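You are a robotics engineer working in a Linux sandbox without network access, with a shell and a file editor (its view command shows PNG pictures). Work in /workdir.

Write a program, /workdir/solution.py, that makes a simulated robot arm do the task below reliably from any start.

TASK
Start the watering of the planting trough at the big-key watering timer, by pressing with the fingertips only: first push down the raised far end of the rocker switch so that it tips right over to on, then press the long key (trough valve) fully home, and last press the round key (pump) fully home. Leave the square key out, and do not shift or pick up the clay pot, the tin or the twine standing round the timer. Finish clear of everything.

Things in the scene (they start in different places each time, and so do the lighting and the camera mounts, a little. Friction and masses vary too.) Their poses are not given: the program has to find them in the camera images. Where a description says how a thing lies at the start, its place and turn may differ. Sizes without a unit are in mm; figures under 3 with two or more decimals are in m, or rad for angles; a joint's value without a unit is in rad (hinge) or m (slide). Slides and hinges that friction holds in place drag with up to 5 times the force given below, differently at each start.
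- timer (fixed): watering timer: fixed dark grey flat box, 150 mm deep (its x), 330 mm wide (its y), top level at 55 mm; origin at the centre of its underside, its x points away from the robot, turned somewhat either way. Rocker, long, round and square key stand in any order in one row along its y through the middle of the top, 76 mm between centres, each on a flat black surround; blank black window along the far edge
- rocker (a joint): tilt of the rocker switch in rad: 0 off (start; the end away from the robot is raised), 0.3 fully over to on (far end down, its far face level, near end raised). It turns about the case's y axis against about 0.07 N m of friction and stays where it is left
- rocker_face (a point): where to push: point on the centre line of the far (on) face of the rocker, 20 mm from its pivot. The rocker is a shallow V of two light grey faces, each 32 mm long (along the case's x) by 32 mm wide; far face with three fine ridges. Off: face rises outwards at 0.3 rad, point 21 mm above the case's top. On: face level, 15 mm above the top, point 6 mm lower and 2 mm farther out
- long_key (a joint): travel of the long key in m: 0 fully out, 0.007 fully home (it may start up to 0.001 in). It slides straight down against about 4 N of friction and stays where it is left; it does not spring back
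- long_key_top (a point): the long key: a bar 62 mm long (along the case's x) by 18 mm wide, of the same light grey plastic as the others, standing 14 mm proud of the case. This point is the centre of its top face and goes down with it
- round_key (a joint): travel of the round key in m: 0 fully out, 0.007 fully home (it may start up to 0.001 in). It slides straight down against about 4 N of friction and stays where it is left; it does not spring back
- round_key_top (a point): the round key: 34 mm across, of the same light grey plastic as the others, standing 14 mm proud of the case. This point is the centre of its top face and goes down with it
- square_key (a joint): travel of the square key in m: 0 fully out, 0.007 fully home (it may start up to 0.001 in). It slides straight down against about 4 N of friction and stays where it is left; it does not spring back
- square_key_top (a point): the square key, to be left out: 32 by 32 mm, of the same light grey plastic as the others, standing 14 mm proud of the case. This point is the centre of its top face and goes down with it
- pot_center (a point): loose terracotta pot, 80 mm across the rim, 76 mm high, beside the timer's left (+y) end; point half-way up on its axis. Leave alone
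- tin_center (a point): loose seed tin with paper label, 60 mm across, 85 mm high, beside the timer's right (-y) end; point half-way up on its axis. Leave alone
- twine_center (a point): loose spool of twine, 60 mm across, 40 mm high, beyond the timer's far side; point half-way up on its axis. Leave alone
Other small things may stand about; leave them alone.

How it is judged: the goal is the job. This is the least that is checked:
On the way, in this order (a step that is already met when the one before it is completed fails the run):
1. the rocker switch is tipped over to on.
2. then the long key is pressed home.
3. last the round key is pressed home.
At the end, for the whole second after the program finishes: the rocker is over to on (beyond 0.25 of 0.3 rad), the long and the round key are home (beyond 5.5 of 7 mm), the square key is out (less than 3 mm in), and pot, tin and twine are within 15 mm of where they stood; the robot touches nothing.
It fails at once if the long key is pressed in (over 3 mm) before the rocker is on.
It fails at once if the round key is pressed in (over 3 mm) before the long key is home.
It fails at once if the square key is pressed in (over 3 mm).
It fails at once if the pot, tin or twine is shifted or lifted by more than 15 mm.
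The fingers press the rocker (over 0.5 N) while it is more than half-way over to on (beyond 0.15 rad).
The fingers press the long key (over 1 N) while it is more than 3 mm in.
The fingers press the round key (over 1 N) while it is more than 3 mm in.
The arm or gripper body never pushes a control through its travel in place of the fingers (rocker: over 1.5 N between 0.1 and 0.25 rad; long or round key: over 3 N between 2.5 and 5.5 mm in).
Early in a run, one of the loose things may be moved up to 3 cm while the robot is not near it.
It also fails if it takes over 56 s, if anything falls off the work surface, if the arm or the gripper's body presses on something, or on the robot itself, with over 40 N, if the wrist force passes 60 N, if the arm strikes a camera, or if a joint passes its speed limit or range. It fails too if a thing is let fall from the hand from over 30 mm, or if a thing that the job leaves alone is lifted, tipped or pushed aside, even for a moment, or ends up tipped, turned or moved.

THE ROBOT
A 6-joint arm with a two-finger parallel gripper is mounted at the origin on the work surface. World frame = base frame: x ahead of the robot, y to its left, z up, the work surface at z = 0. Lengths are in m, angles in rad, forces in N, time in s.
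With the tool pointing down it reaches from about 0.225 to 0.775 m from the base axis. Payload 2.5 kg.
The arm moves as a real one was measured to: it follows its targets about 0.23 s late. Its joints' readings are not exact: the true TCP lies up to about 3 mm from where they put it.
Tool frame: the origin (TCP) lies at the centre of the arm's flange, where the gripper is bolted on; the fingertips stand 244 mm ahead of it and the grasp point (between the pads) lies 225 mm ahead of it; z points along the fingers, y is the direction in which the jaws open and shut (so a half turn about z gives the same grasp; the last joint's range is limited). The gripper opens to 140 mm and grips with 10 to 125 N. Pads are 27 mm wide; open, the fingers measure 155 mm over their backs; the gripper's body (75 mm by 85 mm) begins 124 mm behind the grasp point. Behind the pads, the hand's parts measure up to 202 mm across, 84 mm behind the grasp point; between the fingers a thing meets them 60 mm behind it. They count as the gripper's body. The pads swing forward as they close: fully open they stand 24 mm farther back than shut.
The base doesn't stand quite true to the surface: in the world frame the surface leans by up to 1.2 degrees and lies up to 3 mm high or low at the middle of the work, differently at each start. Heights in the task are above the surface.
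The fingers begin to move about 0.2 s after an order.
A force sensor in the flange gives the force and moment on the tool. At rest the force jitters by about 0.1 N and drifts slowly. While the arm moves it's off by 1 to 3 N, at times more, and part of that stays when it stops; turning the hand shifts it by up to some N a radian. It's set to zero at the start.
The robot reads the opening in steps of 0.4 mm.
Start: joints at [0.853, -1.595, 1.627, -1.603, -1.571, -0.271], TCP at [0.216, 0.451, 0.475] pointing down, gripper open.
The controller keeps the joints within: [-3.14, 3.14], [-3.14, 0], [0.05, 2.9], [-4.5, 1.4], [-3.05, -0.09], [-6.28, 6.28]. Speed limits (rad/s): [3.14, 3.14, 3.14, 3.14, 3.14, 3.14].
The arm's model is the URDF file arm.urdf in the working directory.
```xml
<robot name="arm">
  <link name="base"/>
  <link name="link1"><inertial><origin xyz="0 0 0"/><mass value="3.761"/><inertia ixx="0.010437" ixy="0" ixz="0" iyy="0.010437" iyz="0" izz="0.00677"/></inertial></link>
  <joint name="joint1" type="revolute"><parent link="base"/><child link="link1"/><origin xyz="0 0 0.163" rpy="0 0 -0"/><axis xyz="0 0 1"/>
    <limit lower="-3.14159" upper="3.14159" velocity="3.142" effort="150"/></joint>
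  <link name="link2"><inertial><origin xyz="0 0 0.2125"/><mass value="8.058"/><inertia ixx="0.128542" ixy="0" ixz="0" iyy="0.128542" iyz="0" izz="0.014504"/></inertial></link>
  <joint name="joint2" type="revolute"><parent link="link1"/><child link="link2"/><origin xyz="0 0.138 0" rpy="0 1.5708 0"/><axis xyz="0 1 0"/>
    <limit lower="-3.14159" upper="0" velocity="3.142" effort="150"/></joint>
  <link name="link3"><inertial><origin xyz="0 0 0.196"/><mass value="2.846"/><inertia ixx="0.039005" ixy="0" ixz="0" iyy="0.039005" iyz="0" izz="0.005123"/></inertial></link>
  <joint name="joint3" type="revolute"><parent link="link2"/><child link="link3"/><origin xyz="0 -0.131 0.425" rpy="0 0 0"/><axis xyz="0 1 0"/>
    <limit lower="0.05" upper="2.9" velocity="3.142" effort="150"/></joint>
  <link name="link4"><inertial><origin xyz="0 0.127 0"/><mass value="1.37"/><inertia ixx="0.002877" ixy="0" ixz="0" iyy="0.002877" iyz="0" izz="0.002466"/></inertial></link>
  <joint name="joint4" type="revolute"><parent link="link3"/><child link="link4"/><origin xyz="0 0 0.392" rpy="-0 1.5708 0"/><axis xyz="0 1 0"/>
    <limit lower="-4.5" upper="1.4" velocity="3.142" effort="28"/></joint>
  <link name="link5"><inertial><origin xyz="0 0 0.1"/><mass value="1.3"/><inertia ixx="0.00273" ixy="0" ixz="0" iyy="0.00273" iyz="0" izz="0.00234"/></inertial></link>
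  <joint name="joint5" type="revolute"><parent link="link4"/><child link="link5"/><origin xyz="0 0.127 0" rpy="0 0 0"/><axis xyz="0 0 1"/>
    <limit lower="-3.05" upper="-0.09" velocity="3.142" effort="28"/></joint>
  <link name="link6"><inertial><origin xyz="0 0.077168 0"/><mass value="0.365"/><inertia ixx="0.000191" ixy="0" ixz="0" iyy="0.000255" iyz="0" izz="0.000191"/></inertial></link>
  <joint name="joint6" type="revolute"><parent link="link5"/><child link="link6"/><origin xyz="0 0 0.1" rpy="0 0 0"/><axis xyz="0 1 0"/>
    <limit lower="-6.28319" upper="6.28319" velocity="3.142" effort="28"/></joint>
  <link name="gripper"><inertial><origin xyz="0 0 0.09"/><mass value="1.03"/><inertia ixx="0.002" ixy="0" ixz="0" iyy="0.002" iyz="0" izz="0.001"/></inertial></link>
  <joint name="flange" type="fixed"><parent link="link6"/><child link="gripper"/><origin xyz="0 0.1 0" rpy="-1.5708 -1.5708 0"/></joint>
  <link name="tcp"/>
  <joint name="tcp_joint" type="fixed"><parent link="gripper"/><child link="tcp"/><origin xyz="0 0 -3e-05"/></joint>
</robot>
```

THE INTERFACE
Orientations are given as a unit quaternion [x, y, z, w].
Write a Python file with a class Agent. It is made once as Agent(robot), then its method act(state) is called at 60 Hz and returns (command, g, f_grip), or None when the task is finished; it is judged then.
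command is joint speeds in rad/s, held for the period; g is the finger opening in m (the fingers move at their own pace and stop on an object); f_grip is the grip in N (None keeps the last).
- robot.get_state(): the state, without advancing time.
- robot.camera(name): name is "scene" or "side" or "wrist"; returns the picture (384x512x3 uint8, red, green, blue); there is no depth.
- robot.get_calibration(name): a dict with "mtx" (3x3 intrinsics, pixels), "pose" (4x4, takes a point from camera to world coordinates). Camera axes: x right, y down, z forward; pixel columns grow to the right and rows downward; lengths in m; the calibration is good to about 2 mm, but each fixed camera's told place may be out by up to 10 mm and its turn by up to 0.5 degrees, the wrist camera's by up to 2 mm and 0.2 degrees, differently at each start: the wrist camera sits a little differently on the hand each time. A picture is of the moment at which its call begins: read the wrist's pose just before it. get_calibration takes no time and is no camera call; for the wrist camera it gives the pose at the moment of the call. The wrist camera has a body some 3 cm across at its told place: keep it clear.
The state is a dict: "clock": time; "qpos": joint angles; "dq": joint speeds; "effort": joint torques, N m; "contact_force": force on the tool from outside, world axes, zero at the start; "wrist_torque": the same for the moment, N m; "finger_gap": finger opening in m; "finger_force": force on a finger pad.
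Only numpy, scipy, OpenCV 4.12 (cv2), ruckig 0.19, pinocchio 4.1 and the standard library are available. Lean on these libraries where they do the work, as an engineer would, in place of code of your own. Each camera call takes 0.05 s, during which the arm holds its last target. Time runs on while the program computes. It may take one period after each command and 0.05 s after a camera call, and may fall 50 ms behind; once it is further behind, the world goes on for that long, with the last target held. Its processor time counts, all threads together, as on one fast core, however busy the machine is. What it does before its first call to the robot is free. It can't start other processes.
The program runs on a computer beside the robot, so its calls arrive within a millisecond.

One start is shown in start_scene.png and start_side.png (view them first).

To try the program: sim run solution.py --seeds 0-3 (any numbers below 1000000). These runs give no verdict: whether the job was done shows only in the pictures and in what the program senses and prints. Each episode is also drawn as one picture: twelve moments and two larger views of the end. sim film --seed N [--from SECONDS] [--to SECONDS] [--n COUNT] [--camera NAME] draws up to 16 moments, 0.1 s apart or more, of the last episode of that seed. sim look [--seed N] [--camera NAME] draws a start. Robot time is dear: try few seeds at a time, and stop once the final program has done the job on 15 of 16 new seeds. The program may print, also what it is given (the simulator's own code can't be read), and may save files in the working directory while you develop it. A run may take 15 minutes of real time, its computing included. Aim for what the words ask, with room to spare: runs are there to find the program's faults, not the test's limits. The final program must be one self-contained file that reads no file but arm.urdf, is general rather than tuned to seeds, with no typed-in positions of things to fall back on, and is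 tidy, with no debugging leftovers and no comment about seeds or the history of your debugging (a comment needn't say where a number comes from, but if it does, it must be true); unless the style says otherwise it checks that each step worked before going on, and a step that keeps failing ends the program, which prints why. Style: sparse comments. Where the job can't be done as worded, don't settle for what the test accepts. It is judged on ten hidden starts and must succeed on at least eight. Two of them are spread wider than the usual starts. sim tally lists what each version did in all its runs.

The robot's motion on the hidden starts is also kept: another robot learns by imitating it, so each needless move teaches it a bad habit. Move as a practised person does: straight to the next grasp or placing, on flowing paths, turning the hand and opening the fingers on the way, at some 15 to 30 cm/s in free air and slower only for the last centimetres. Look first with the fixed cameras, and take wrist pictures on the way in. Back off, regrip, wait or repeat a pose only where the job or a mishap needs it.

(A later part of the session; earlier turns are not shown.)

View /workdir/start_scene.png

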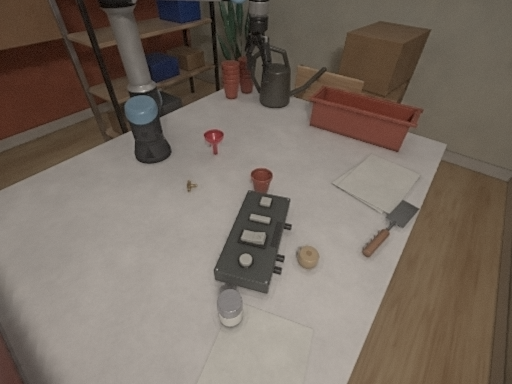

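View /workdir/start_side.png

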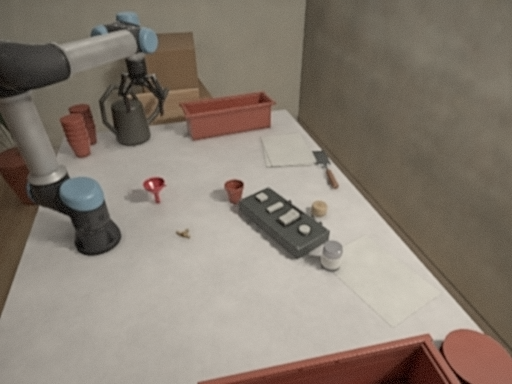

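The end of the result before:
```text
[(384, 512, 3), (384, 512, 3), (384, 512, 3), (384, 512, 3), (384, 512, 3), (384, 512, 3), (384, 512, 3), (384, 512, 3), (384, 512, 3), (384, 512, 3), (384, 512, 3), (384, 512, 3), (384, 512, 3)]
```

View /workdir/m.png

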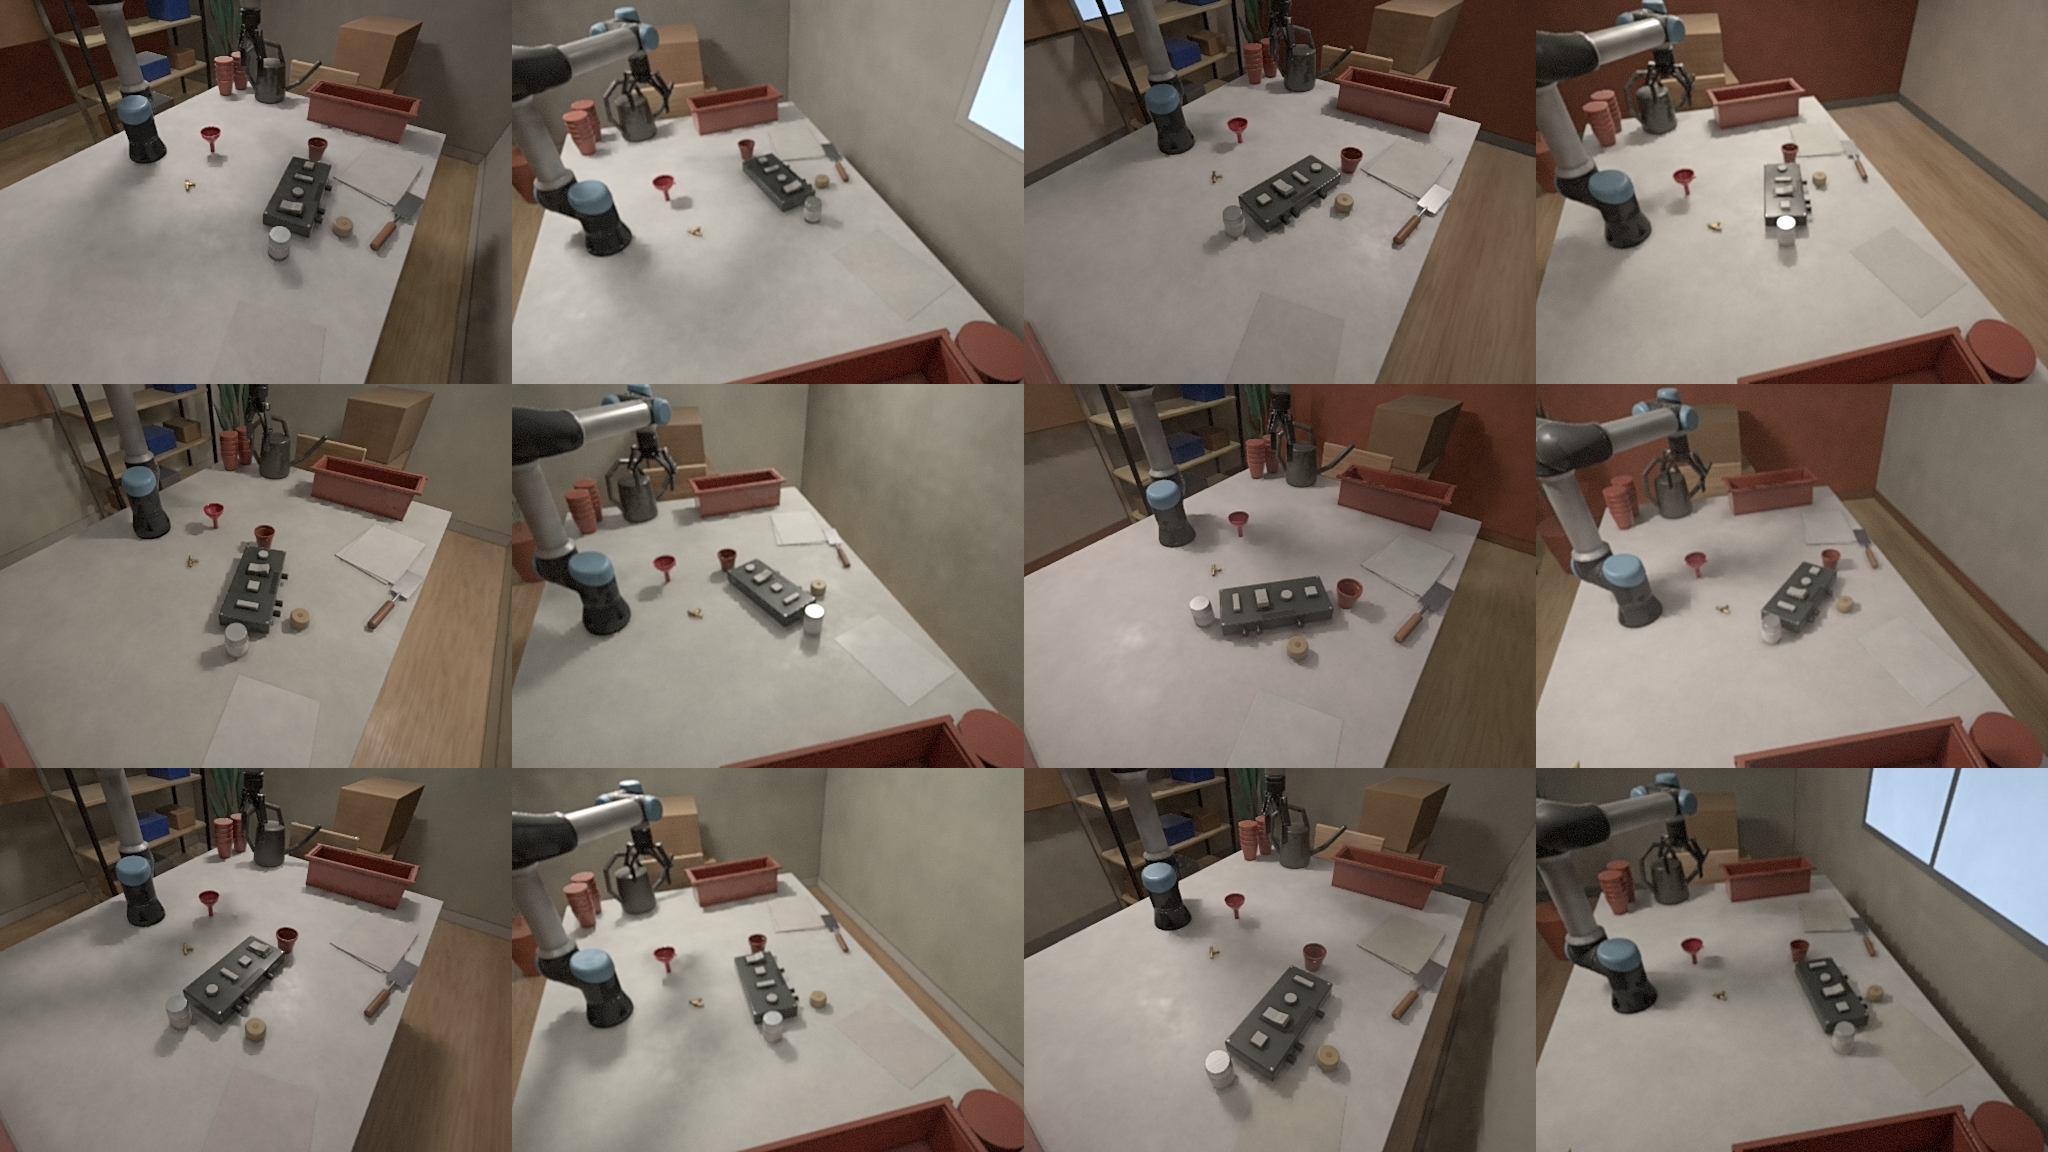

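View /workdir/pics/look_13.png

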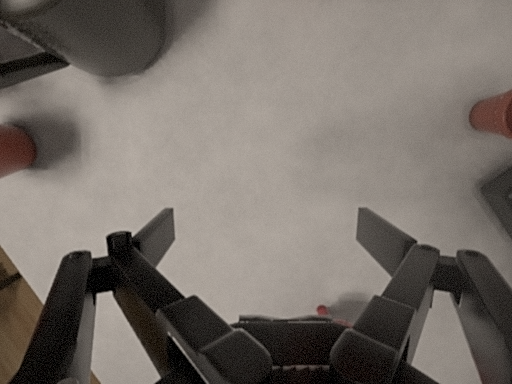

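```bash
cd /workdir; mkdir -p data; cat > probe.py <<'E'
import numpy as np, pickle, time
class Agent:
    def __init__(s, r):
        d={n:(r.get_calibration(n), r.camera(n)) for n in ("scene","side","wrist")}
        d['state']=r.get_state()
        name=f"/workdir/data/p_{time.time_ns()}.pkl"
        pickle.dump(d,open(name,"wb")); print(name)
        np.set_printoptions(precision=4,suppress=True)
        for n in ("scene","side","wrist"): print(n,d[n][0])
        print(d['state'])
    def act(s,st): return None
E
sim run probe.py --seeds 1-4; sim tally; ls data
```

```text
seed 1: ran (1.45 s)
  peaks (forces smoothed over 0.04 s; joint_speed as a share of its limit): {'wrist_N': 0.02, 'joint_speed': 0.0}
  printed:
    /workdir/data/p_1799187867030758134.pkl
    scene {'mtx': array([[269.1216,   0.    , 252.1876],
           [  0.    , 269.1216, 192.787 ],
           [  0.    ,   0.    ,   1.    ]]), 'pose': array([[ 0.8186,  0.3819, -0.429 ,  0.9091],
           [ 0.5743, -0.5519,  0.6046, -0.526 ],
           [-0.0058, -0.7413, -0.6711,  0.6357],
           [ 0.    ,  0.    ,  0.    ,  1.    ]])}
    side {'mtx': array([[354.3247,   0.    , 251.5972],
           [  0.    , 354.3247, 195.0482],
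           [  0.    ,   0.    ,   1.    ]]), 'pose': array([[ 0.9553, -0.2113,  0.2067,  0.2895],
           [-0.293 , -0.5842,  0.7569, -0.9877],
           [-0.0391, -0.7836, -0.62  ,  0.8598],
           [ 0.    ,  0.    ,  0.    ,  1.    ]])}
    wrist {'mtx': array([[272.1495,   0.    , 250.5458],
           [  0.    , 272.1495, 188.0123],
           [  0.    ,   0.    ,   1.    ]]), 'pose': array([[ 0.9021, -0.4217, -0.0918,  0.2362],
           [-0.4316, -0.882 , -0.1894,  0.5179],
           [-0.0011,  0.2105, -0.9776,  0.4548],
           [ 0.    ,  0.    ,  0.    ,  1.    ]])}
    {'clock': 0.15, 'qpos': array([ 0.8527, -1.5945,  1.6272, -1.6035, -1.5708, -0.2713]), 'dq': array([ 0.    , -0.0008, -0.001 ,  0.0003,  0.0003,  0.0013]), 'effort': array([ -0.4918, -21.8777, -23.733 ,  -2.6432,  -0.0021,   0.0097]), 'contact_force': array([ 0.084 , -0.0214, -0.0105]), 'wrist_torque': array([ 0.0068, -0.0003,  0.0003]), 'finger_force': 0.0, 'finger_gap': 0.140049}
seed 2: ran (1.45 s)
  peaks (forces smoothed over 0.04 s; joint_speed as a share of its limit): {'wrist_N': 0.02, 'joint_speed': 0.0}
  printed:
    /workdir/data/p_1799187866889324413.pkl
    scene {'mtx': array([[269.1216,   0.    , 252.1876],
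           [  0.    , 269.1216, 192.787 ],
           [  0.    ,   0.    ,   1.    ]]), 'pose': array([[ 0.8022,  0.42  , -0.4244,  0.9097],
           [ 0.5971, -0.5695,  0.5649, -0.5063],
           [-0.0044, -0.7066, -0.7076,  0.6593],
           [ 0.    ,  0.    ,  0.    ,  1.    ]])}
    side {'mtx': array([[354.3247,   0.    , 251.5972],
           [  0.    , 354.3247, 195.0482],
           [  0.    ,   0.    ,   1.    ]]), 'pose': array([[ 0.9578, -0.1683,  0.2332,  0.2696],
           [-0.2873, -0.5932,  0.7521, -0.9943],
           [ 0.0118, -0.7873, -0.6165,  0.862 ],
           [ 0.    ,  0.    ,  0.    ,  1.    ]])}
    wrist {'mtx': array([[272.1495,   0.    , 250.5458],
           [  0.    , 272.1495, 188.0123],
           [  0.    ,   0.    ,   1.    ]]), 'pose': array([[ 0.9021, -0.4217, -0.0918,  0.2362],
           [-0.4316, -0.882 , -0.1894,  0.5179],
           [-0.0011,  0.2105, -0.9776,  0.4548],
           [ 0.    ,  0.    ,  0.    ,  1.    ]])}
    {'clock': 0.15, 'qpos': array([ 0.8527, -1.5945,  1.6272, -1.6035, -1.5708, -0.2713]), 'dq': array([-0.0005,  0.0005, -0.0002,  0.0004,  0.0008,  0.0001]), 'effort': array([  0.0564, -22.9986, -23.6655,  -2.6016,  -0.0226,  -0.0116]), 'contact_force': array([-0.0713,  0.0279,  0.0265]), 'wrist_torque': array([ 0.0023,  0.0012, -0.    ]), 'finger_force': 0.0, 'finger_gap': 0.140049}
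seed 3: ran (1.45 s)
  peaks (forces smoothed over 0.04 s; joint_speed as a share of its limit): {'wrist_N': 0.02, 'joint_speed': 0.0}
  printed:
    /workdir/data/p_1799187866852842159.pkl
    scene {'mtx': array([[269.1216,   0.    , 252.1876],
           [  0.    , 269.1216, 192.787 ],
           [  0.    ,   0.    ,   1.    ]]), 'pose': array([[ 0.8021,  0.4362, -0.4078,  0.8993],
           [ 0.5969, -0.5686,  0.566 , -0.5155],
           [ 0.015 , -0.6974, -0.7165,  0.6688],
           [ 0.    ,  0.    ,  0.    ,  1.    ]])}
    side {'mtx': array([[354.3247,   0.    , 251.5972],
           [  0.    , 354.3247, 195.0482],
           [  0.    ,   0.    ,   1.    ]]), 'pose': array([[ 0.9581, -0.1504,  0.2439,  0.2385],
           [-0.2851, -0.5855,  0.7589, -0.9797],
           [ 0.0286, -0.7966, -0.6038,  0.8284],
           [ 0.    ,  0.    ,  0.    ,  1.    ]])}
    wrist {'mtx': array([[272.1495,   0.    , 250.5458],
           [  0.    , 272.1495, 188.0123],
           [  0.    ,   0.    ,   1.    ]]), 'pose': array([[ 0.9021, -0.4217, -0.0918,  0.2362],
           [-0.4316, -0.882 , -0.1894,  0.5179],
           [-0.0011,  0.2105, -0.9776,  0.4548],
           [ 0.    ,  0.    ,  0.    ,  1.    ]])}
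    {'clock': 0.15, 'qpos': array([ 0.8527, -1.5945,  1.6272, -1.6035, -1.5708, -0.2713]), 'dq': array([ 0.0005,  0.0008,  0.0002, -0.0009,  0.0018,  0.0008]), 'effort': array([  0.5157, -23.2021, -23.6586,  -2.5989,  -0.0233,  -0.0246]), 'contact_force': array([ 0.0235, -0.0477, -0.1149]), 'wrist_torque': array([-0.0029,  0.0065,  0.0061]), 'finger_force': 0.0, 'finger_gap': 0.140049}
seed 4: ran (1.45 s)
  peaks (forces smoothed over 0.04 s; joint_speed as a share of its limit): {'wrist_N': 0.02, 'joint_speed': 0.0}
  printed:
    /workdir/data/p_1799187867066287487.pkl
    scene {'mtx': array([[269.1216,   0.    , 252.1876],
           [  0.    , 269.1216, 192.787 ],
           [  0.    ,   0.    ,   1.    ]]), 'pose': array([[ 0.7913,  0.4071, -0.4562,  0.9176],
           [ 0.611 , -0.5541,  0.5654, -0.4854],
           [-0.0226, -0.7261, -0.6872,  0.6702],
           [ 0.    ,  0.    ,  0.    ,  1.    ]])}
    side {'mtx': array([[354.3247,   0.    , 251.5972],
           [  0.    , 354.3247, 195.0482],
           [  0.    ,   0.    ,   1.    ]]), 'pose': array([[ 0.9724, -0.1544,  0.175 ,  0.301 ],
           [-0.233 , -0.601 ,  0.7645, -1.0141],
           [-0.0129, -0.7842, -0.6204,  0.8785],
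           [ 0.    ,  0.    ,  0.    ,  1.    ]])}
    wrist {'mtx': array([[272.1495,   0.    , 250.5458],
           [  0.    , 272.1495, 188.0123],
           [  0.    ,   0.    ,   1.    ]]), 'pose': array([[ 0.9021, -0.4217, -0.0918,  0.2362],
           [-0.4316, -0.882 , -0.1894,  0.5179],
           [-0.0011,  0.2105, -0.9776,  0.4548],
           [ 0.    ,  0.    ,  0.    ,  1.    ]])}
    {'clock': 0.15, 'qpos': array([ 0.8527, -1.5945,  1.6272, -1.6035, -1.5708, -0.2713]), 'dq': array([-0.0009,  0.0003, -0.0006, -0.    ,  0.0008, -0.0008]), 'effort': array([ -0.3541, -22.0201, -23.7551,  -2.6249,  -0.0047,  -0.0192]), 'contact_force': array([ 0.1093, -0.0525,  0.143 ]), 'wrist_torque': array([ 0.0071, -0.0028,  0.0041]), 'finger_force': 0.0, 'finger_gap': 0.140049}
4 run
version 1, probe.py: 4 runs, on seeds 1-4; peak wrist force 0 N, highest fall 0 mm, largest shift of a thing to be left alone 0 mm
The program as it stands hasn't run.
p_1799187866852842159.pkl
p_1799187866889324413.pkl
p_1799187867030758134.pkl
p_1799187867066287487.pkl
```

```bash
cd /workdir; cat > t1.py <<'E'
import numpy as np, cv2, pickle, glob
def rect(img,cal,z,x0,y0,res,w,h):
    P=cal['mtx']@np.linalg.inv(cal['pose'])[:3]
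    H=P@np.array([[res,0,x0],[0,res,y0],[0,0,z],[0,0,1]])
    return cv2.warpPerspective(img,H,(w,h),flags=cv2.INTER_CUBIC|cv2.WARP_INVERSE_MAP)
rows=[]
for n in('scene','side'):
    rows.append(np.hstack([rect(d[n][1],d[n][0],0.069,0.3,-0.3,0.001,500,700)[...,::-1] for d in [pickle.load(open(f,'rb')) for f in sorted(glob.glob('data/p_*'))]]))
cv2.imwrite('m.png',np.vstack(rows))
E
python3 t1.py
```

View /workdir/m.png

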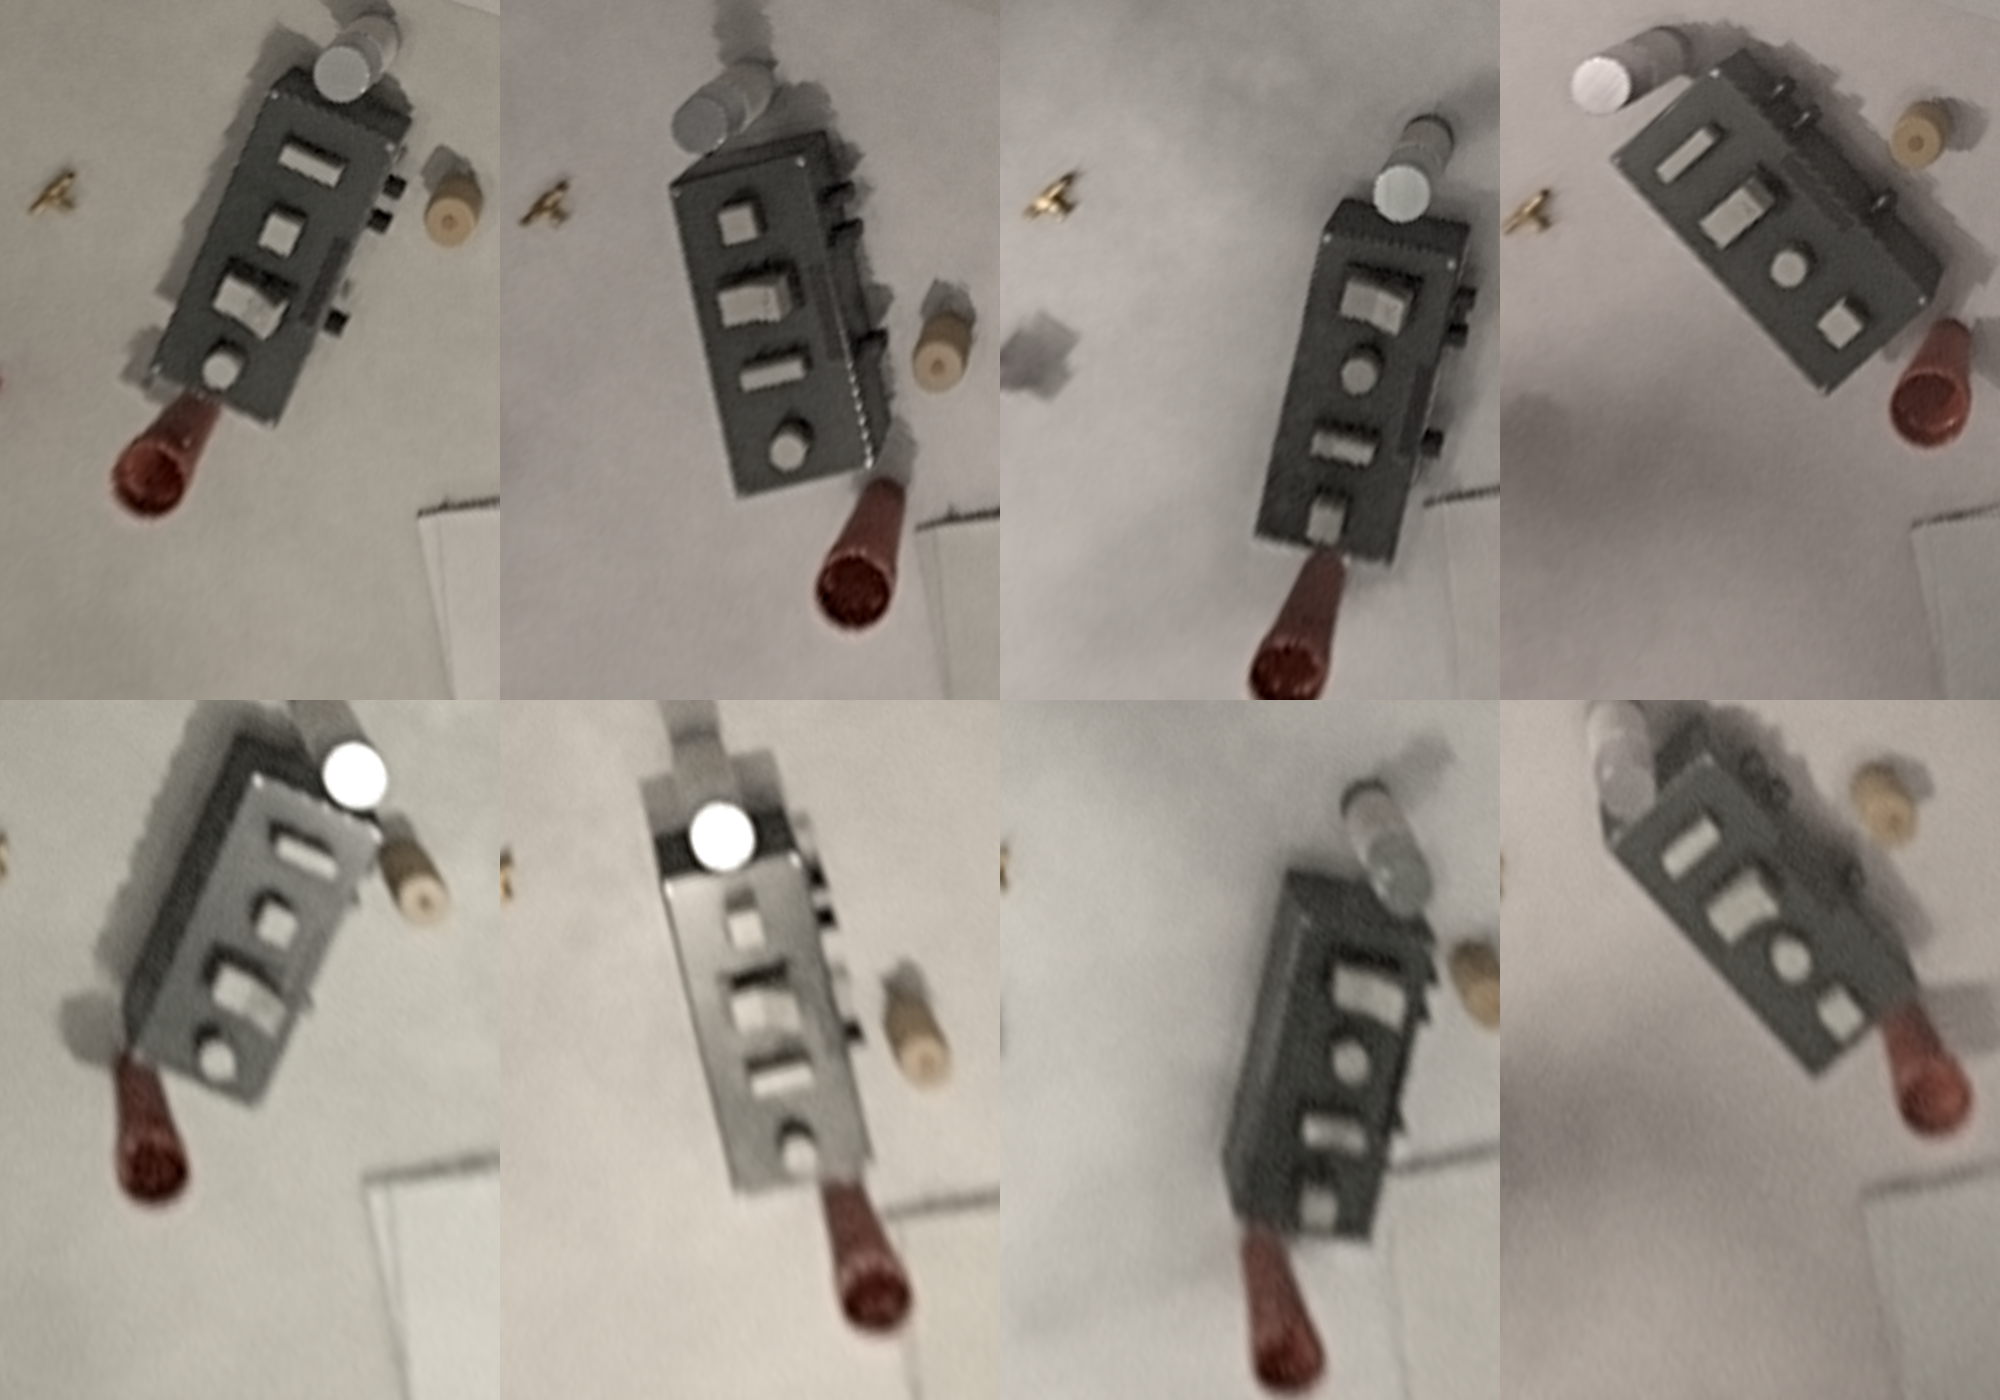

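```bash
cd /workdir; cat > vis.py <<'E'
import cv2
import numpy as np
from scipy.optimize import least_squares, linear_sum_assignment
from scipy.spatial.transform import Rotation

KEY_TOP = 0.069
SLOTS = 0.076 * np.array([-1.5, -0.5, 0.5, 1.5])
KINDS = ("rocker", "long", "round", "square")
ROCKER_TILT = 0.3


def rectangle(length, width):
    points, normals = [], []
    for sign in (-1, 1):
        for x in np.linspace(0.002 - length / 2, length / 2 - 0.002, round(length / 0.003)):
            points.append((x, sign * width / 2, 0))
            normals.append((0, sign, 0))
        for y in np.linspace(0.002 - width / 2, width / 2 - 0.002, round(width / 0.003)):
            points.append((sign * length / 2, y, 0))
            normals.append((sign, 0, 0))
    return np.array(points), np.array(normals, float)


def key_outlines():
    """Edge points and outward normals of each control's top face, rocker off."""
    rocker, rocker_normals = rectangle(0.064, 0.032)
    far = np.maximum(rocker[:, 0], 0)
    rocker[:, 0] -= far * (1 - np.cos(ROCKER_TILT))
    rocker[:, 2] = 0.001 + far * np.sin(ROCKER_TILT)
    angles = np.linspace(0, 2 * np.pi, 40, endpoint=False)
    ring = np.column_stack([np.cos(angles), np.sin(angles), 0 * angles])
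    return {"rocker": (rocker, rocker_normals), "long": rectangle(0.062, 0.018),
            "round": (0.017 * ring, ring), "square": rectangle(0.032, 0.032)}


OUTLINES = key_outlines()


def to_world(pose, points):
    """pose is [x, y, z, roll, pitch, yaw] of the middle of the row, at key-top level."""
    return Rotation.from_euler("xyz", pose[3:]).apply(points) + pose[:3]


class View:
    def __init__(self, calibration, image):
        self.centre = calibration["pose"][:3, 3]
        self.matrix = calibration["mtx"] @ np.linalg.inv(calibration["pose"])[:3]
        self.image = np.log(cv2.cvtColor(image, cv2.COLOR_RGB2GRAY).astype(np.float32) + 20)

    def project(self, points):
        pixels = points @ self.matrix[:, :3].T + self.matrix[:, 3]
        return pixels[..., :2] / pixels[..., 2:]

    def rectify(self, pose, step, half_x, half_y):
        """The plane of pose seen square on, its origin at pixel (half_x, half_y)."""
        axes = Rotation.from_euler("xyz", pose[3:]).as_matrix()[:, :2] * step
        plane = np.vstack([np.column_stack([axes, pose[:3] - axes @ (half_x, half_y)]), (0, 0, 1)])
        return cv2.warpPerspective(self.image, self.matrix @ plane, (2 * half_x + 1, 2 * half_y + 1),
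                                   flags=cv2.INTER_LINEAR | cv2.WARP_INVERSE_MAP,
                                   borderMode=cv2.BORDER_REPLICATE)


def search_row(view):
    """Rough pose of the best row of four light patches on a darker ground."""
    step, half = 0.0038, 140
    best = (-np.inf, None)
    for yaw in np.radians(np.arange(-81, 82, 3)):
        pose = np.array([0.5, 0, KEY_TOP, 0, 0, yaw])
        patch = cv2.blur(view.rectify(pose, step, half, half), (5, 3))
        around = [np.roll(patch, shift, axis) for shift, axis in ((7, 0), (-7, 0), (12, 1), (-12, 1))]
        contrast = patch - np.maximum.reduce(around)
        slots = np.array([np.roll(contrast, -round(y / step), 0) for y in SLOTS])
        _, score, _, (col, row) = cv2.minMaxLoc((3 * slots.min(0) + slots.mean(0))[40:-40, 15:-15])
        if score > best[0]:
            pose[:3] = to_world(pose, step * np.array([col + 15 - half, row + 40 - half, 0]))
            best = (score, pose)
    return best


def match_keys(view, pose, reach=20):
    """How well each outline fits each slot, and at which offset from it."""
    step, half_x, half_y = 0.001, 110, 190
    flat = cv2.GaussianBlur(view.rectify(pose, step, half_x, half_y), (0, 0), 1.0)
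    gy, gx = np.gradient(flat)
    norm = np.hypot(gx, gy) + 0.03
    gx, gy = gx / norm, gy / norm
    eye = Rotation.from_euler("xyz", pose[3:]).inv().apply(view.centre - pose[:3])
    scores, offsets = np.zeros((4, 4)), np.zeros((4, 4, 2))
    for k, kind in enumerate(KINDS):
        outline, normals = OUTLINES[kind]
        for s, y in enumerate(SLOTS):
            points = outline + (0, y, 0)
            points = eye + (points - eye) * (eye[2] / (eye[2] - points[:, 2:]))
            cells = np.rint(points[:, :2] / step).astype(int) + (half_x, half_y)
            total = 0
            for (col, row), (nx, ny, _) in zip(cells, normals):
                window = np.s_[row - reach:row + reach + 1, col - reach:col + reach + 1]
                total = total - nx * gx[window] - ny * gy[window]
            _, scores[k, s], _, at = cv2.minMaxLoc(total / len(cells))
            offsets[k, s] = step * (np.array(at) - reach)
    return scores, offsets
E
cat > t2.py <<'E'
from vis import *
import pickle,glob,time
cv2.setNumThreads(1)
np.set_printoptions(precision=3,suppress=True,linewidth=150)
for f in sorted(glob.glob('data/p_*')):
    d=pickle.load(open(f,'rb'))
    for n in('scene','side'):
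        v=View(*d[n]);t=time.time();sc,p=search_row(v);t1=time.time()
        S,O=match_keys(v,p);k,s=linear_sum_assignment(-S)
        print(n,round(sc,2),p,round(t1-t,3),round(time.time()-t1,3),s,O[k,s].ravel()*1e3);print(S)
E
python3 t2.py
```

```text
scene 2.69 [ 0.563 -0.03   0.069  0.     0.     0.419] 0.068 0.009 [2 0 3 1] [ 1. -1. -1.  0.  1. -4.  0. -1.]
[[0.401 0.395 0.723 0.337]
 [0.798 0.284 0.428 0.273]
 [0.435 0.71  0.611 0.771]
 [0.331 0.799 0.681 0.667]]
side 1.03 [ 0.561 -0.042  0.069  0.     0.     0.367] 0.063 0.008 [2 0 3 1] [-1.  1.  5.  3. -4. -3.  3.  1.]
[[0.306 0.252 0.569 0.263]
 [0.604 0.286 0.339 0.293]
 [0.405 0.597 0.538 0.646]
 [0.301 0.595 0.541 0.558]]
scene 2.47 [ 0.559  0.038  0.069  0.     0.    -0.209] 0.07 0.008 [1 2 3 0] [ 2.  1.  5.  0.  4.  3.  3. -1.]
[[0.455 0.724 0.308 0.35 ]
 [0.291 0.417 0.745 0.265]
 [0.698 0.512 0.416 0.756]
 [0.766 0.582 0.374 0.635]]
side 0.54 [ 0.574  0.043  0.069  0.     0.    -0.262] 0.058 0.008 [1 2 3 0] [-1. -3. -3.  0. -5.  0.  3. -3.]
[[0.26  0.475 0.401 0.296]
 [0.227 0.326 0.52  0.241]
 [0.514 0.468 0.429 0.521]
 [0.524 0.457 0.363 0.431]]
scene 2.31 [0.651 0.114 0.069 0.    0.    0.209] 0.062 0.008 [0 2 1 3] [ 0.  1. -1. -2.  0. -1. -3.  0.]
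[[0.735 0.309 0.477 0.356]
 [0.43  0.261 0.711 0.277]
 [0.595 0.76  0.564 0.655]
 [0.612 0.619 0.469 0.696]]
side 1.16 [0.644 0.099 0.069 0.    0.    0.314] 0.056 0.008 [0 2 1 3] [-12.   5.   1.   0.  -6.   1.   9.  -3.]
[[0.597 0.363 0.503 0.272]
 [0.357 0.327 0.537 0.265]
 [0.515 0.666 0.592 0.565]
 [0.5   0.576 0.518 0.523]]
scene 2.19 [ 0.562 -0.061  0.069  0.     0.    -0.733] 0.06 0.008 [1 0 2 3] [-3.  1. -2.  0. -1.  1. -1.  2.]
[[0.293 0.766 0.396 0.421]
 [0.785 0.462 0.229 0.279]
 [0.304 0.491 0.786 0.672]
 [0.283 0.576 0.68  0.761]]
side 1.68 [ 0.563 -0.067  0.069  0.     0.    -0.733] 0.057 0.008 [1 0 2 3] [ 3.  3.  3.  2.  4.  0.  3. -1.]
[[0.561 0.527 0.314 0.29 ]
 [0.582 0.365 0.243 0.209]
 [0.52  0.434 0.637 0.558]
 [0.474 0.422 0.558 0.569]]
```

```bash
cd /workdir; cat > mot.py <<'E'
import pinocchio as pin
from ruckig import InputParameter, OutputParameter, Result, Ruckig

DT = 1 / 60
TIP = pin.SE3(np.eye(3), np.array([0, 0, 0.244]))


class Profile:
    """Jerk-limited motion of some coordinates towards a goal that may change under way."""

    def __init__(self, start, acceleration):
        self.generator = Ruckig(len(start), DT)
        self.input, self.output = InputParameter(len(start)), OutputParameter(len(start))
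        self.input.current_position = start
        self.input.max_acceleration = acceleration
        self.input.max_jerk = [8 * a for a in acceleration]
        self.aim(start, np.ones(len(start)))

    @property
    def position(self):
        return np.array(self.input.current_position)

    def aim(self, goal, speed, duration=None):
        self.input.target_position = list(np.atleast_1d(goal))
        self.input.max_velocity = list(np.atleast_1d(speed))
        self.input.minimum_duration = duration
        self.time_left = np.inf

    def step(self):
        self.generator.update(self.input, self.output)
        self.output.pass_to_input(self.input)
        self.time_left = max(self.output.trajectory.duration - self.output.time, 0)
        return self.position


class Kinematics:
    def __init__(self):
        self.model = pin.buildModelFromUrdf("arm.urdf")
        self.data = self.model.createData()
        self.frame = self.model.getFrameId("tcp")

    def flange(self, q):
        pin.framesForwardKinematics(self.model, self.data, q)
        return self.data.oMf[self.frame].copy()

    def tip(self, q):
        return (self.flange(q) * TIP).translation.copy()

    def solve(self, q, tip_pose):
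        goal = tip_pose * TIP.inverse()
        for _ in range(3):
            error = pin.log6(self.flange(q).actInv(goal)).vector
            jacobian = pin.computeFrameJacobian(self.model, self.data, q, self.frame)
            q = q + np.linalg.solve(jacobian.T @ jacobian + 1e-5 * np.eye(6), jacobian.T @ error)
        return q
E
cat > t3.py <<'E'
import numpy as np,pickle,glob
exec(open('mot.py').read())
np.set_printoptions(precision=4,suppress=True)
d=pickle.load(open(sorted(glob.glob('data/p_*'))[0],'rb'))
K=Kinematics();T=K.flange(d['state']['qpos']).homogeneous;print(T);print(np.linalg.inv(T)@d['wrist'][0]['pose'])
p=Profile([0.],[1.]);p.aim(.1,.2)
for i in range(5):print(p.step(),p.time_left)
E
python3 t3.py
```

```text
[[ 0.432   0.9019  0.      0.216 ]
 [ 0.9019 -0.432  -0.      0.4509]
 [ 0.      0.     -1.      0.4751]
 [ 0.      0.      0.      1.    ]]
[[ 0.0004 -0.9776 -0.2105  0.0692]
 [ 1.      0.0007 -0.001  -0.0107]
 [ 0.0012 -0.2105  0.9776  0.0203]
 [ 0.      0.      0.      1.    ]]
[0.] 0.8083333333333332
[0.] 0.7916666666666666
[0.0002] 0.7749999999999999
[0.0004] 0.7583333333333333
[0.0008] 0.7416666666666666
```

```bash
cd /workdir; cat vis.py mot.py > probe.py; cat >> probe.py <<'E'
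import pickle,time
class Agent:
    def __init__(s,r):
        cv2.setNumThreads(1)
        s.r=r;s.K=Kinematics();st=r.get_state();s.q=np.array(st['qpos'])
        T=s.K.flange(s.q)*TIP
        s.xy=Profile([*T.translation[:2],np.arctan2(T.rotation[1,0],T.rotation[0,0])],[.8,.8,3.])
        s.z=Profile([T.translation[2]],[.8]);s.log=[];s.pics=[];s.g=s.run()
    def pic(s):
        st=s.r.get_state();s.pics.append((s.r.get_calibration('wrist'),s.r.camera('wrist'),st))
    def run(s):
        v=View(s.r.get_calibration('scene'),s.r.camera('scene'))
        _,p=search_row(v);S,O=match_keys(v,p);k,sl=linear_sum_assignment(-S);s.p=p;s.sl=sl
        g=to_world(p,[.021,SLOTS[sl[0]],0])
        s.xy.aim([*g[:2],p[5]],[.25,.25,1.2]);s.z.aim(.125,.2,2.5)
        for d in(.25,.18,.12,.06,.02):
            while np.linalg.norm(s.K.tip(s.st['qpos'])[:2]-g[:2])>d: yield
            s.pic()
        for i in range(40): yield
        s.pic()
        s.z.aim(.095,.1)
        while s.z.time_left>0: yield
        s.z.aim(.05,.004)
        while s.z.time_left>0 and s.st['contact_force'][2]<22: yield
        s.z.aim(s.z.position,.004)
        for i in range(40): yield
        s.z.aim(.11,.1)
        for i in range(60): yield
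        s.pic()
    def act(s,st):
        s.st=st
        try: next(s.g)
        except StopIteration:
            pickle.dump((s.log,s.pics,s.p,s.sl),open(f'/workdir/data/w_{time.time_ns()}.pkl','wb'));return None
        x,y,a=s.xy.step();z,=s.z.step()
        q=s.K.solve(s.q,pin.SE3(pin.rpy.rpyToMatrix(np.pi,0,a),np.array([x,y,z])))
        c=(q-s.q)/DT;s.q=q
        s.log.append([st['clock'],x,y,z,*s.K.tip(st['qpos']),*st['contact_force'],st['finger_gap'],st['finger_force']])
        return c,0.,60
E
sim run probe.py --seeds 2-2; python3 -c "import matplotlib; print('mpl')"
cat > t4.py <<'E'
import pickle,glob,numpy as np,cv2
np.set_printoptions(precision=2,suppress=True,linewidth=170,threshold=100000)
L,P,p,sl=pickle.load(open(sorted(glob.glob('data/w_*'))[-1],'rb'))
L=np.array(L);L[:,1:7]*=1e3;L[:,10]*=1e3;print(L[::8])
I=[x[1][...,::-1] for x in P]+[P[0][1]*0]
cv2.imwrite('m.png',np.vstack([np.hstack(I[:4]),np.hstack(I[4:8])]))
E
python3 t4.py
```

View /workdir/m.png

```text
seed 2: ran (14.12 s)
  peaks (forces smoothed over 0.04 s; joint_speed as a share of its limit): {'wrist_N': 32.11, 'joint_speed': 0.22}
seed 2 drawn, picture: /workdir/pics/film_5_2.png
1 run
[[  0.   216.02 450.92 231.07 216.01 450.92 231.07   0.     0.     0.   140.05   0.  ]
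 [  0.18 219.6  447.34 228.08 216.11 450.9  231.08  -0.2   -0.03   0.29 140.05   0.  ]
 [  0.32 235.91 430.9  222.02 217.79 449.22 229.74  -0.78   0.73  -0.74 126.08   0.  ]
 [  0.45 260.43 401.44 215.95 226.75 440.36 225.85  -0.68   0.54  -0.8   92.57   0.  ]
 [  0.58 285.41 368.11 209.89 244.78 420.74 220.55   0.57   0.78   0.11  59.45   0.  ]
 [  0.72 310.39 334.78 203.82 267.65 393.01 214.83   0.34   0.07   0.97  25.93   0.  ]
 [  0.85 335.37 301.44 197.75 292.05 361.71 208.88  -0.35  -0.14   0.23   0.     0.  ]
 [  0.98 360.35 268.11 191.69 316.9  329.13 202.83  -1.17  -0.21   1.75   0.     0.  ]
 [  1.12 385.33 234.78 185.62 341.77 296.13 196.72   0.02  -0.72   0.74   0.     0.  ]
 [  1.25 410.31 201.44 179.55 366.66 263.06 190.64  -0.94  -1.3   -0.83   0.     0.  ]
 [  1.38 435.3  168.11 173.49 391.6  229.85 184.6   -0.87  -1.29  -1.95   0.     0.  ]
 [  1.52 460.28 134.78 167.42 416.46 196.65 178.54   0.37  -0.12  -0.98   0.     0.  ]
 [  1.7  485.26 101.44 161.35 447.6  154.39 170.9   -1.29  -1.42  -0.8    0.     0.  ]
 [  1.88 510.24  68.11 155.29 476.5  115.57 163.98  -0.56  -1.85   0.96   0.     0.  ]
 [  2.02 535.22  35.08 149.22 495.49  89.83 159.35  -3.24   0.46  -0.17   0.     0.  ]
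 [  2.2  558.32   9.42 143.15 523.21  52.86 152.62  -2.42   0.06  -0.99   0.     0.  ]
 [  2.38 569.99  -2.25 137.09 548.76  21.92 145.94  -2.65  -2.08  -0.15   0.     0.  ]
 [  2.57 571.23  -3.49 131.02 564.24   4.31 139.19  -1.67  -1.77   0.52   0.     0.  ]
 [  2.7  571.23  -3.49 125.62 568.8   -0.78 134.65  -2.09  -1.67   0.7    0.     0.  ]
 [  2.83 571.23  -3.49 125.   570.39  -2.6  129.73  -2.77  -0.73  -0.6    0.     0.  ]
 [  2.97 571.23  -3.49 125.   570.96  -3.24 126.77  -2.15  -1.31  -0.03   0.     0.  ]
 [  3.1  571.23  -3.49 125.   571.18  -3.41 125.65  -2.04  -1.3   -0.12   0.     0.  ]
 [  3.28 571.23  -3.49 124.87 571.21  -3.46 125.14  -1.72  -1.39   0.35   0.     0.  ]
 [  3.42 571.23  -3.49 118.85 571.27  -3.52 124.94  -1.59  -1.46   0.36   0.     0.  ]
 [  3.55 571.23  -3.49 105.84 571.35  -3.54 122.17  -1.7   -1.12   1.02   0.     0.  ]
 [  3.68 571.23  -3.49  96.07 571.44  -3.55 114.    -2.3   -2.34   0.97   0.     0.  ]
 [  3.82 571.23  -3.49  95.   571.32  -3.53 104.1   -2.39  -0.71   0.47   0.     0.  ]
 [  3.95 571.23  -3.49  94.5  571.24  -3.48  98.35  -1.77  -0.99   0.35   0.     0.  ]
 [  4.08 571.23  -3.49  93.97 571.24  -3.52  95.89  -1.47  -1.64   0.3    0.     0.  ]
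 [  4.22 571.23  -3.49  93.43 571.25  -3.48  94.75  -1.92  -0.98   0.5    0.     0.  ]
 [  4.35 571.23  -3.49  92.9  571.24  -3.54  93.98  -1.65  -1.12   0.5    0.     0.  ]
 [  4.48 571.23  -3.49  92.37 571.26  -3.54  93.37  -1.55  -0.86   0.85   0.     0.  ]
 [  4.62 571.23  -3.49  91.83 571.26  -3.54  92.85  -1.38  -0.97   1.01   0.     0.  ]
 [  4.75 571.23  -3.49  91.3  571.27  -3.49  92.32  -1.61  -0.92   0.58   0.     0.  ]
 [  4.88 571.23  -3.49  90.77 571.28  -3.52  91.8   -1.22  -1.22   0.67   0.     0.  ]
 [  5.02 571.23  -3.49  90.23 571.23  -3.51  91.21  -1.71  -0.66   0.08   0.     0.  ]
 [  5.15 571.23  -3.49  89.7  571.25  -3.5   90.69  -1.85  -1.35   0.26   0.     0.  ]
 [  5.28 571.23  -3.49  89.17 571.23  -3.52  90.16  -2.05  -1.29   0.74   0.     0.  ]
 [  5.42 571.23  -3.49  88.63 571.28  -3.53  89.63  -2.53  -0.84   0.69   0.     0.  ]
 [  5.55 571.23  -3.49  88.1  571.26  -3.5   89.1   -2.34  -1.26   0.44   0.     0.  ]
 [  5.68 571.23  -3.49  87.57 571.24  -3.51  88.57  -2.04  -1.41   0.5    0.     0.  ]
 [  5.82 571.23  -3.49  87.03 571.24  -3.53  88.01  -2.06  -1.23   0.6    0.     0.  ]
 [  5.95 571.23  -3.49  86.5  571.26  -3.52  87.51  -2.39  -0.98   0.54   0.     0.  ]
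 [  6.08 571.23  -3.49  85.97 571.23  -3.55  86.96  -2.28  -1.11   0.32   0.     0.  ]
 [  6.22 571.23  -3.49  85.43 571.25  -3.52  86.42  -1.77  -1.24   0.44   0.     0.  ]
 [  6.35 571.23  -3.49  84.9  571.27  -3.52  85.9   -1.7   -1.12   0.35   0.     0.  ]
 [  6.48 571.23  -3.49  84.37 571.25  -3.51  85.34  -2.05  -1.26   0.21   0.     0.  ]
 [  6.62 571.23  -3.49  83.83 571.27  -3.52  84.83  -2.35  -1.48   0.03   0.     0.  ]
 [  6.75 571.23  -3.49  83.3  571.26  -3.53  84.3   -1.66  -1.07   0.09   0.     0.  ]
 [  6.88 571.23  -3.49  82.77 571.25  -3.53  83.76  -1.54  -1.14   0.37   0.     0.  ]
 [  7.02 571.23  -3.49  82.23 571.27  -3.53  83.24  -1.83  -1.31   0.65   0.     0.  ]
 [  7.15 571.23  -3.49  81.7  571.23  -3.51  82.69  -2.02  -0.95   0.67   0.     0.  ]
 [  7.28 571.23  -3.49  81.17 571.26  -3.54  82.17  -2.72  -1.23   0.62   0.     0.  ]
 [  7.42 571.23  -3.49  80.63 571.26  -3.51  81.63  -2.02  -0.91   0.2    0.     0.  ]
 [  7.55 571.23  -3.49  80.1  571.25  -3.51  81.09  -2.32  -1.11   0.42   0.     0.  ]
 [  7.68 571.23  -3.49  79.57 571.27  -3.5   80.56  -2.26  -1.62   0.17   0.     0.  ]
 [  7.82 571.23  -3.49  79.03 571.25  -3.53  80.05  -2.23  -0.98   0.13   0.     0.  ]
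 [  7.95 571.23  -3.49  78.5  571.22  -3.49  79.48  -2.3   -1.33   0.25   0.     0.  ]
 [  8.08 571.23  -3.49  77.97 571.24  -3.51  78.95  -2.14  -0.89   0.63   0.     0.  ]
 [  8.22 571.23  -3.49  77.43 571.25  -3.52  78.43  -2.15  -1.2    0.33   0.     0.  ]
 [  8.35 571.23  -3.49  76.9  571.25  -3.53  77.89  -2.    -1.06   0.44   0.     0.  ]
 [  8.48 571.23  -3.49  76.37 571.36  -3.53  77.55  -3.08  -1.05   4.56   0.     2.3 ]
 [  8.62 571.23  -3.49  75.83 571.46  -3.53  77.19  -3.02  -1.43   4.71   0.     2.4 ]
 [  8.75 571.23  -3.49  75.3  571.61  -3.59  76.78  -2.04  -1.38   4.95   0.     2.47]
 [  8.88 571.23  -3.49  74.77 571.74  -3.63  76.29  -1.12  -1.47   5.57   0.     2.54]
 [  9.02 571.23  -3.49  74.23 571.87  -3.64  75.86  -0.53  -1.54   5.94   0.     2.6 ]
 [  9.15 571.23  -3.49  73.7  572.    -3.68  75.39   0.36  -1.84   5.98   0.     2.67]
 [  9.28 571.23  -3.49  73.17 572.11  -3.72  74.93   1.02  -2.01   6.12   0.     2.73]
 [  9.42 571.23  -3.49  72.63 572.23  -3.74  74.5    1.1   -1.82   6.52  -0.     2.79]
 [  9.55 571.23  -3.49  72.1  572.32  -3.74  74.04   1.84  -1.89   6.89  -0.     2.85]
 [  9.68 571.23  -3.49  71.57 572.41  -3.8   73.52   2.87  -1.84   7.27  -0.     2.9 ]
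 [  9.82 571.23  -3.49  71.03 572.53  -3.77  73.08   2.89  -1.8    6.77  -0.     2.95]
 [  9.95 571.23  -3.49  70.5  572.59  -3.81  72.61   3.71  -1.87   6.74  -0.     3.  ]
 [ 10.08 571.23  -3.49  69.97 572.64  -3.8   72.08   3.74  -1.98   6.93  -0.     3.01]
 [ 10.22 571.23  -3.49  69.43 572.66  -3.84  71.57   4.3   -2.18   6.81  -0.     3.05]
 [ 10.35 571.23  -3.49  68.9  572.7   -3.8   71.04   4.13  -2.11   6.53  -0.     3.08]
 [ 10.48 571.23  -3.49  68.37 572.73  -3.83  70.52   4.41  -2.37   6.43  -0.     3.13]
 [ 10.62 571.23  -3.49  67.83 572.73  -3.83  69.98   4.98  -2.38   6.7   -0.     3.19]
 [ 10.75 571.23  -3.49  67.3  572.82  -3.86  69.51   5.68  -2.08   6.66  -0.     3.34]
 [ 10.88 571.23  -3.49  66.77 572.9   -3.85  69.1    4.2   -2.34  10.62   0.     5.31]
 [ 11.02 571.23  -3.49  66.23 572.94  -3.86  68.94   1.57  -1.9   17.49   0.     8.67]
 [ 11.15 571.23  -3.49  65.93 573.02  -3.9   68.81  -1.58  -1.17  24.53   0.    12.38]
 [ 11.28 571.23  -3.49  65.97 573.05  -3.88  68.75  -4.17  -0.49  30.21   0.    14.86]
 [ 11.42 571.23  -3.49  65.97 573.08  -3.88  68.7   -4.66  -0.53  31.43   0.    15.61]
 [ 11.55 571.23  -3.49  65.97 573.08  -3.84  68.72  -5.11  -0.47  32.16   0.    15.86]
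 [ 11.68 571.23  -3.49  65.97 573.1   -3.92  68.71  -5.28  -0.83  32.02   0.    15.93]
 [ 11.82 571.23  -3.49  66.28 573.1   -3.88  68.7   -5.26  -0.73  32.31   0.    15.96]
 [ 11.95 571.23  -3.49  73.6  573.    -3.88  68.77  -2.64  -1.17  26.04   0.    12.66]
 [ 12.08 571.23  -3.49  86.8  571.43  -3.56  70.07  -1.95  -0.97  -1.34   0.     0.  ]
 [ 12.22 571.23  -3.49 100.11 571.23  -3.52  78.34  -1.02  -1.54  -0.17   0.     0.  ]
 [ 12.35 571.23  -3.49 109.21 571.35  -3.56  89.96  -1.74  -1.04   0.03   0.     0.  ]
 [ 12.48 571.23  -3.49 110.   571.5   -3.58 100.92  -1.72  -2.11  -0.3    0.     0.  ]
 [ 12.62 571.23  -3.49 110.   571.43  -3.57 106.75  -2.04  -1.69   0.16   0.     0.  ]
 [ 12.75 571.23  -3.49 110.   571.32  -3.51 108.92  -1.71  -1.1   -0.11   0.     0.  ]]
Traceback (most recent call last):
  File "<string>", line 1, in <module>
    import matplotlib; print('mpl')
    ^^^^^^^^^^^^^^^^^
ModuleNotFoundError: No module named 'matplotlib'
```

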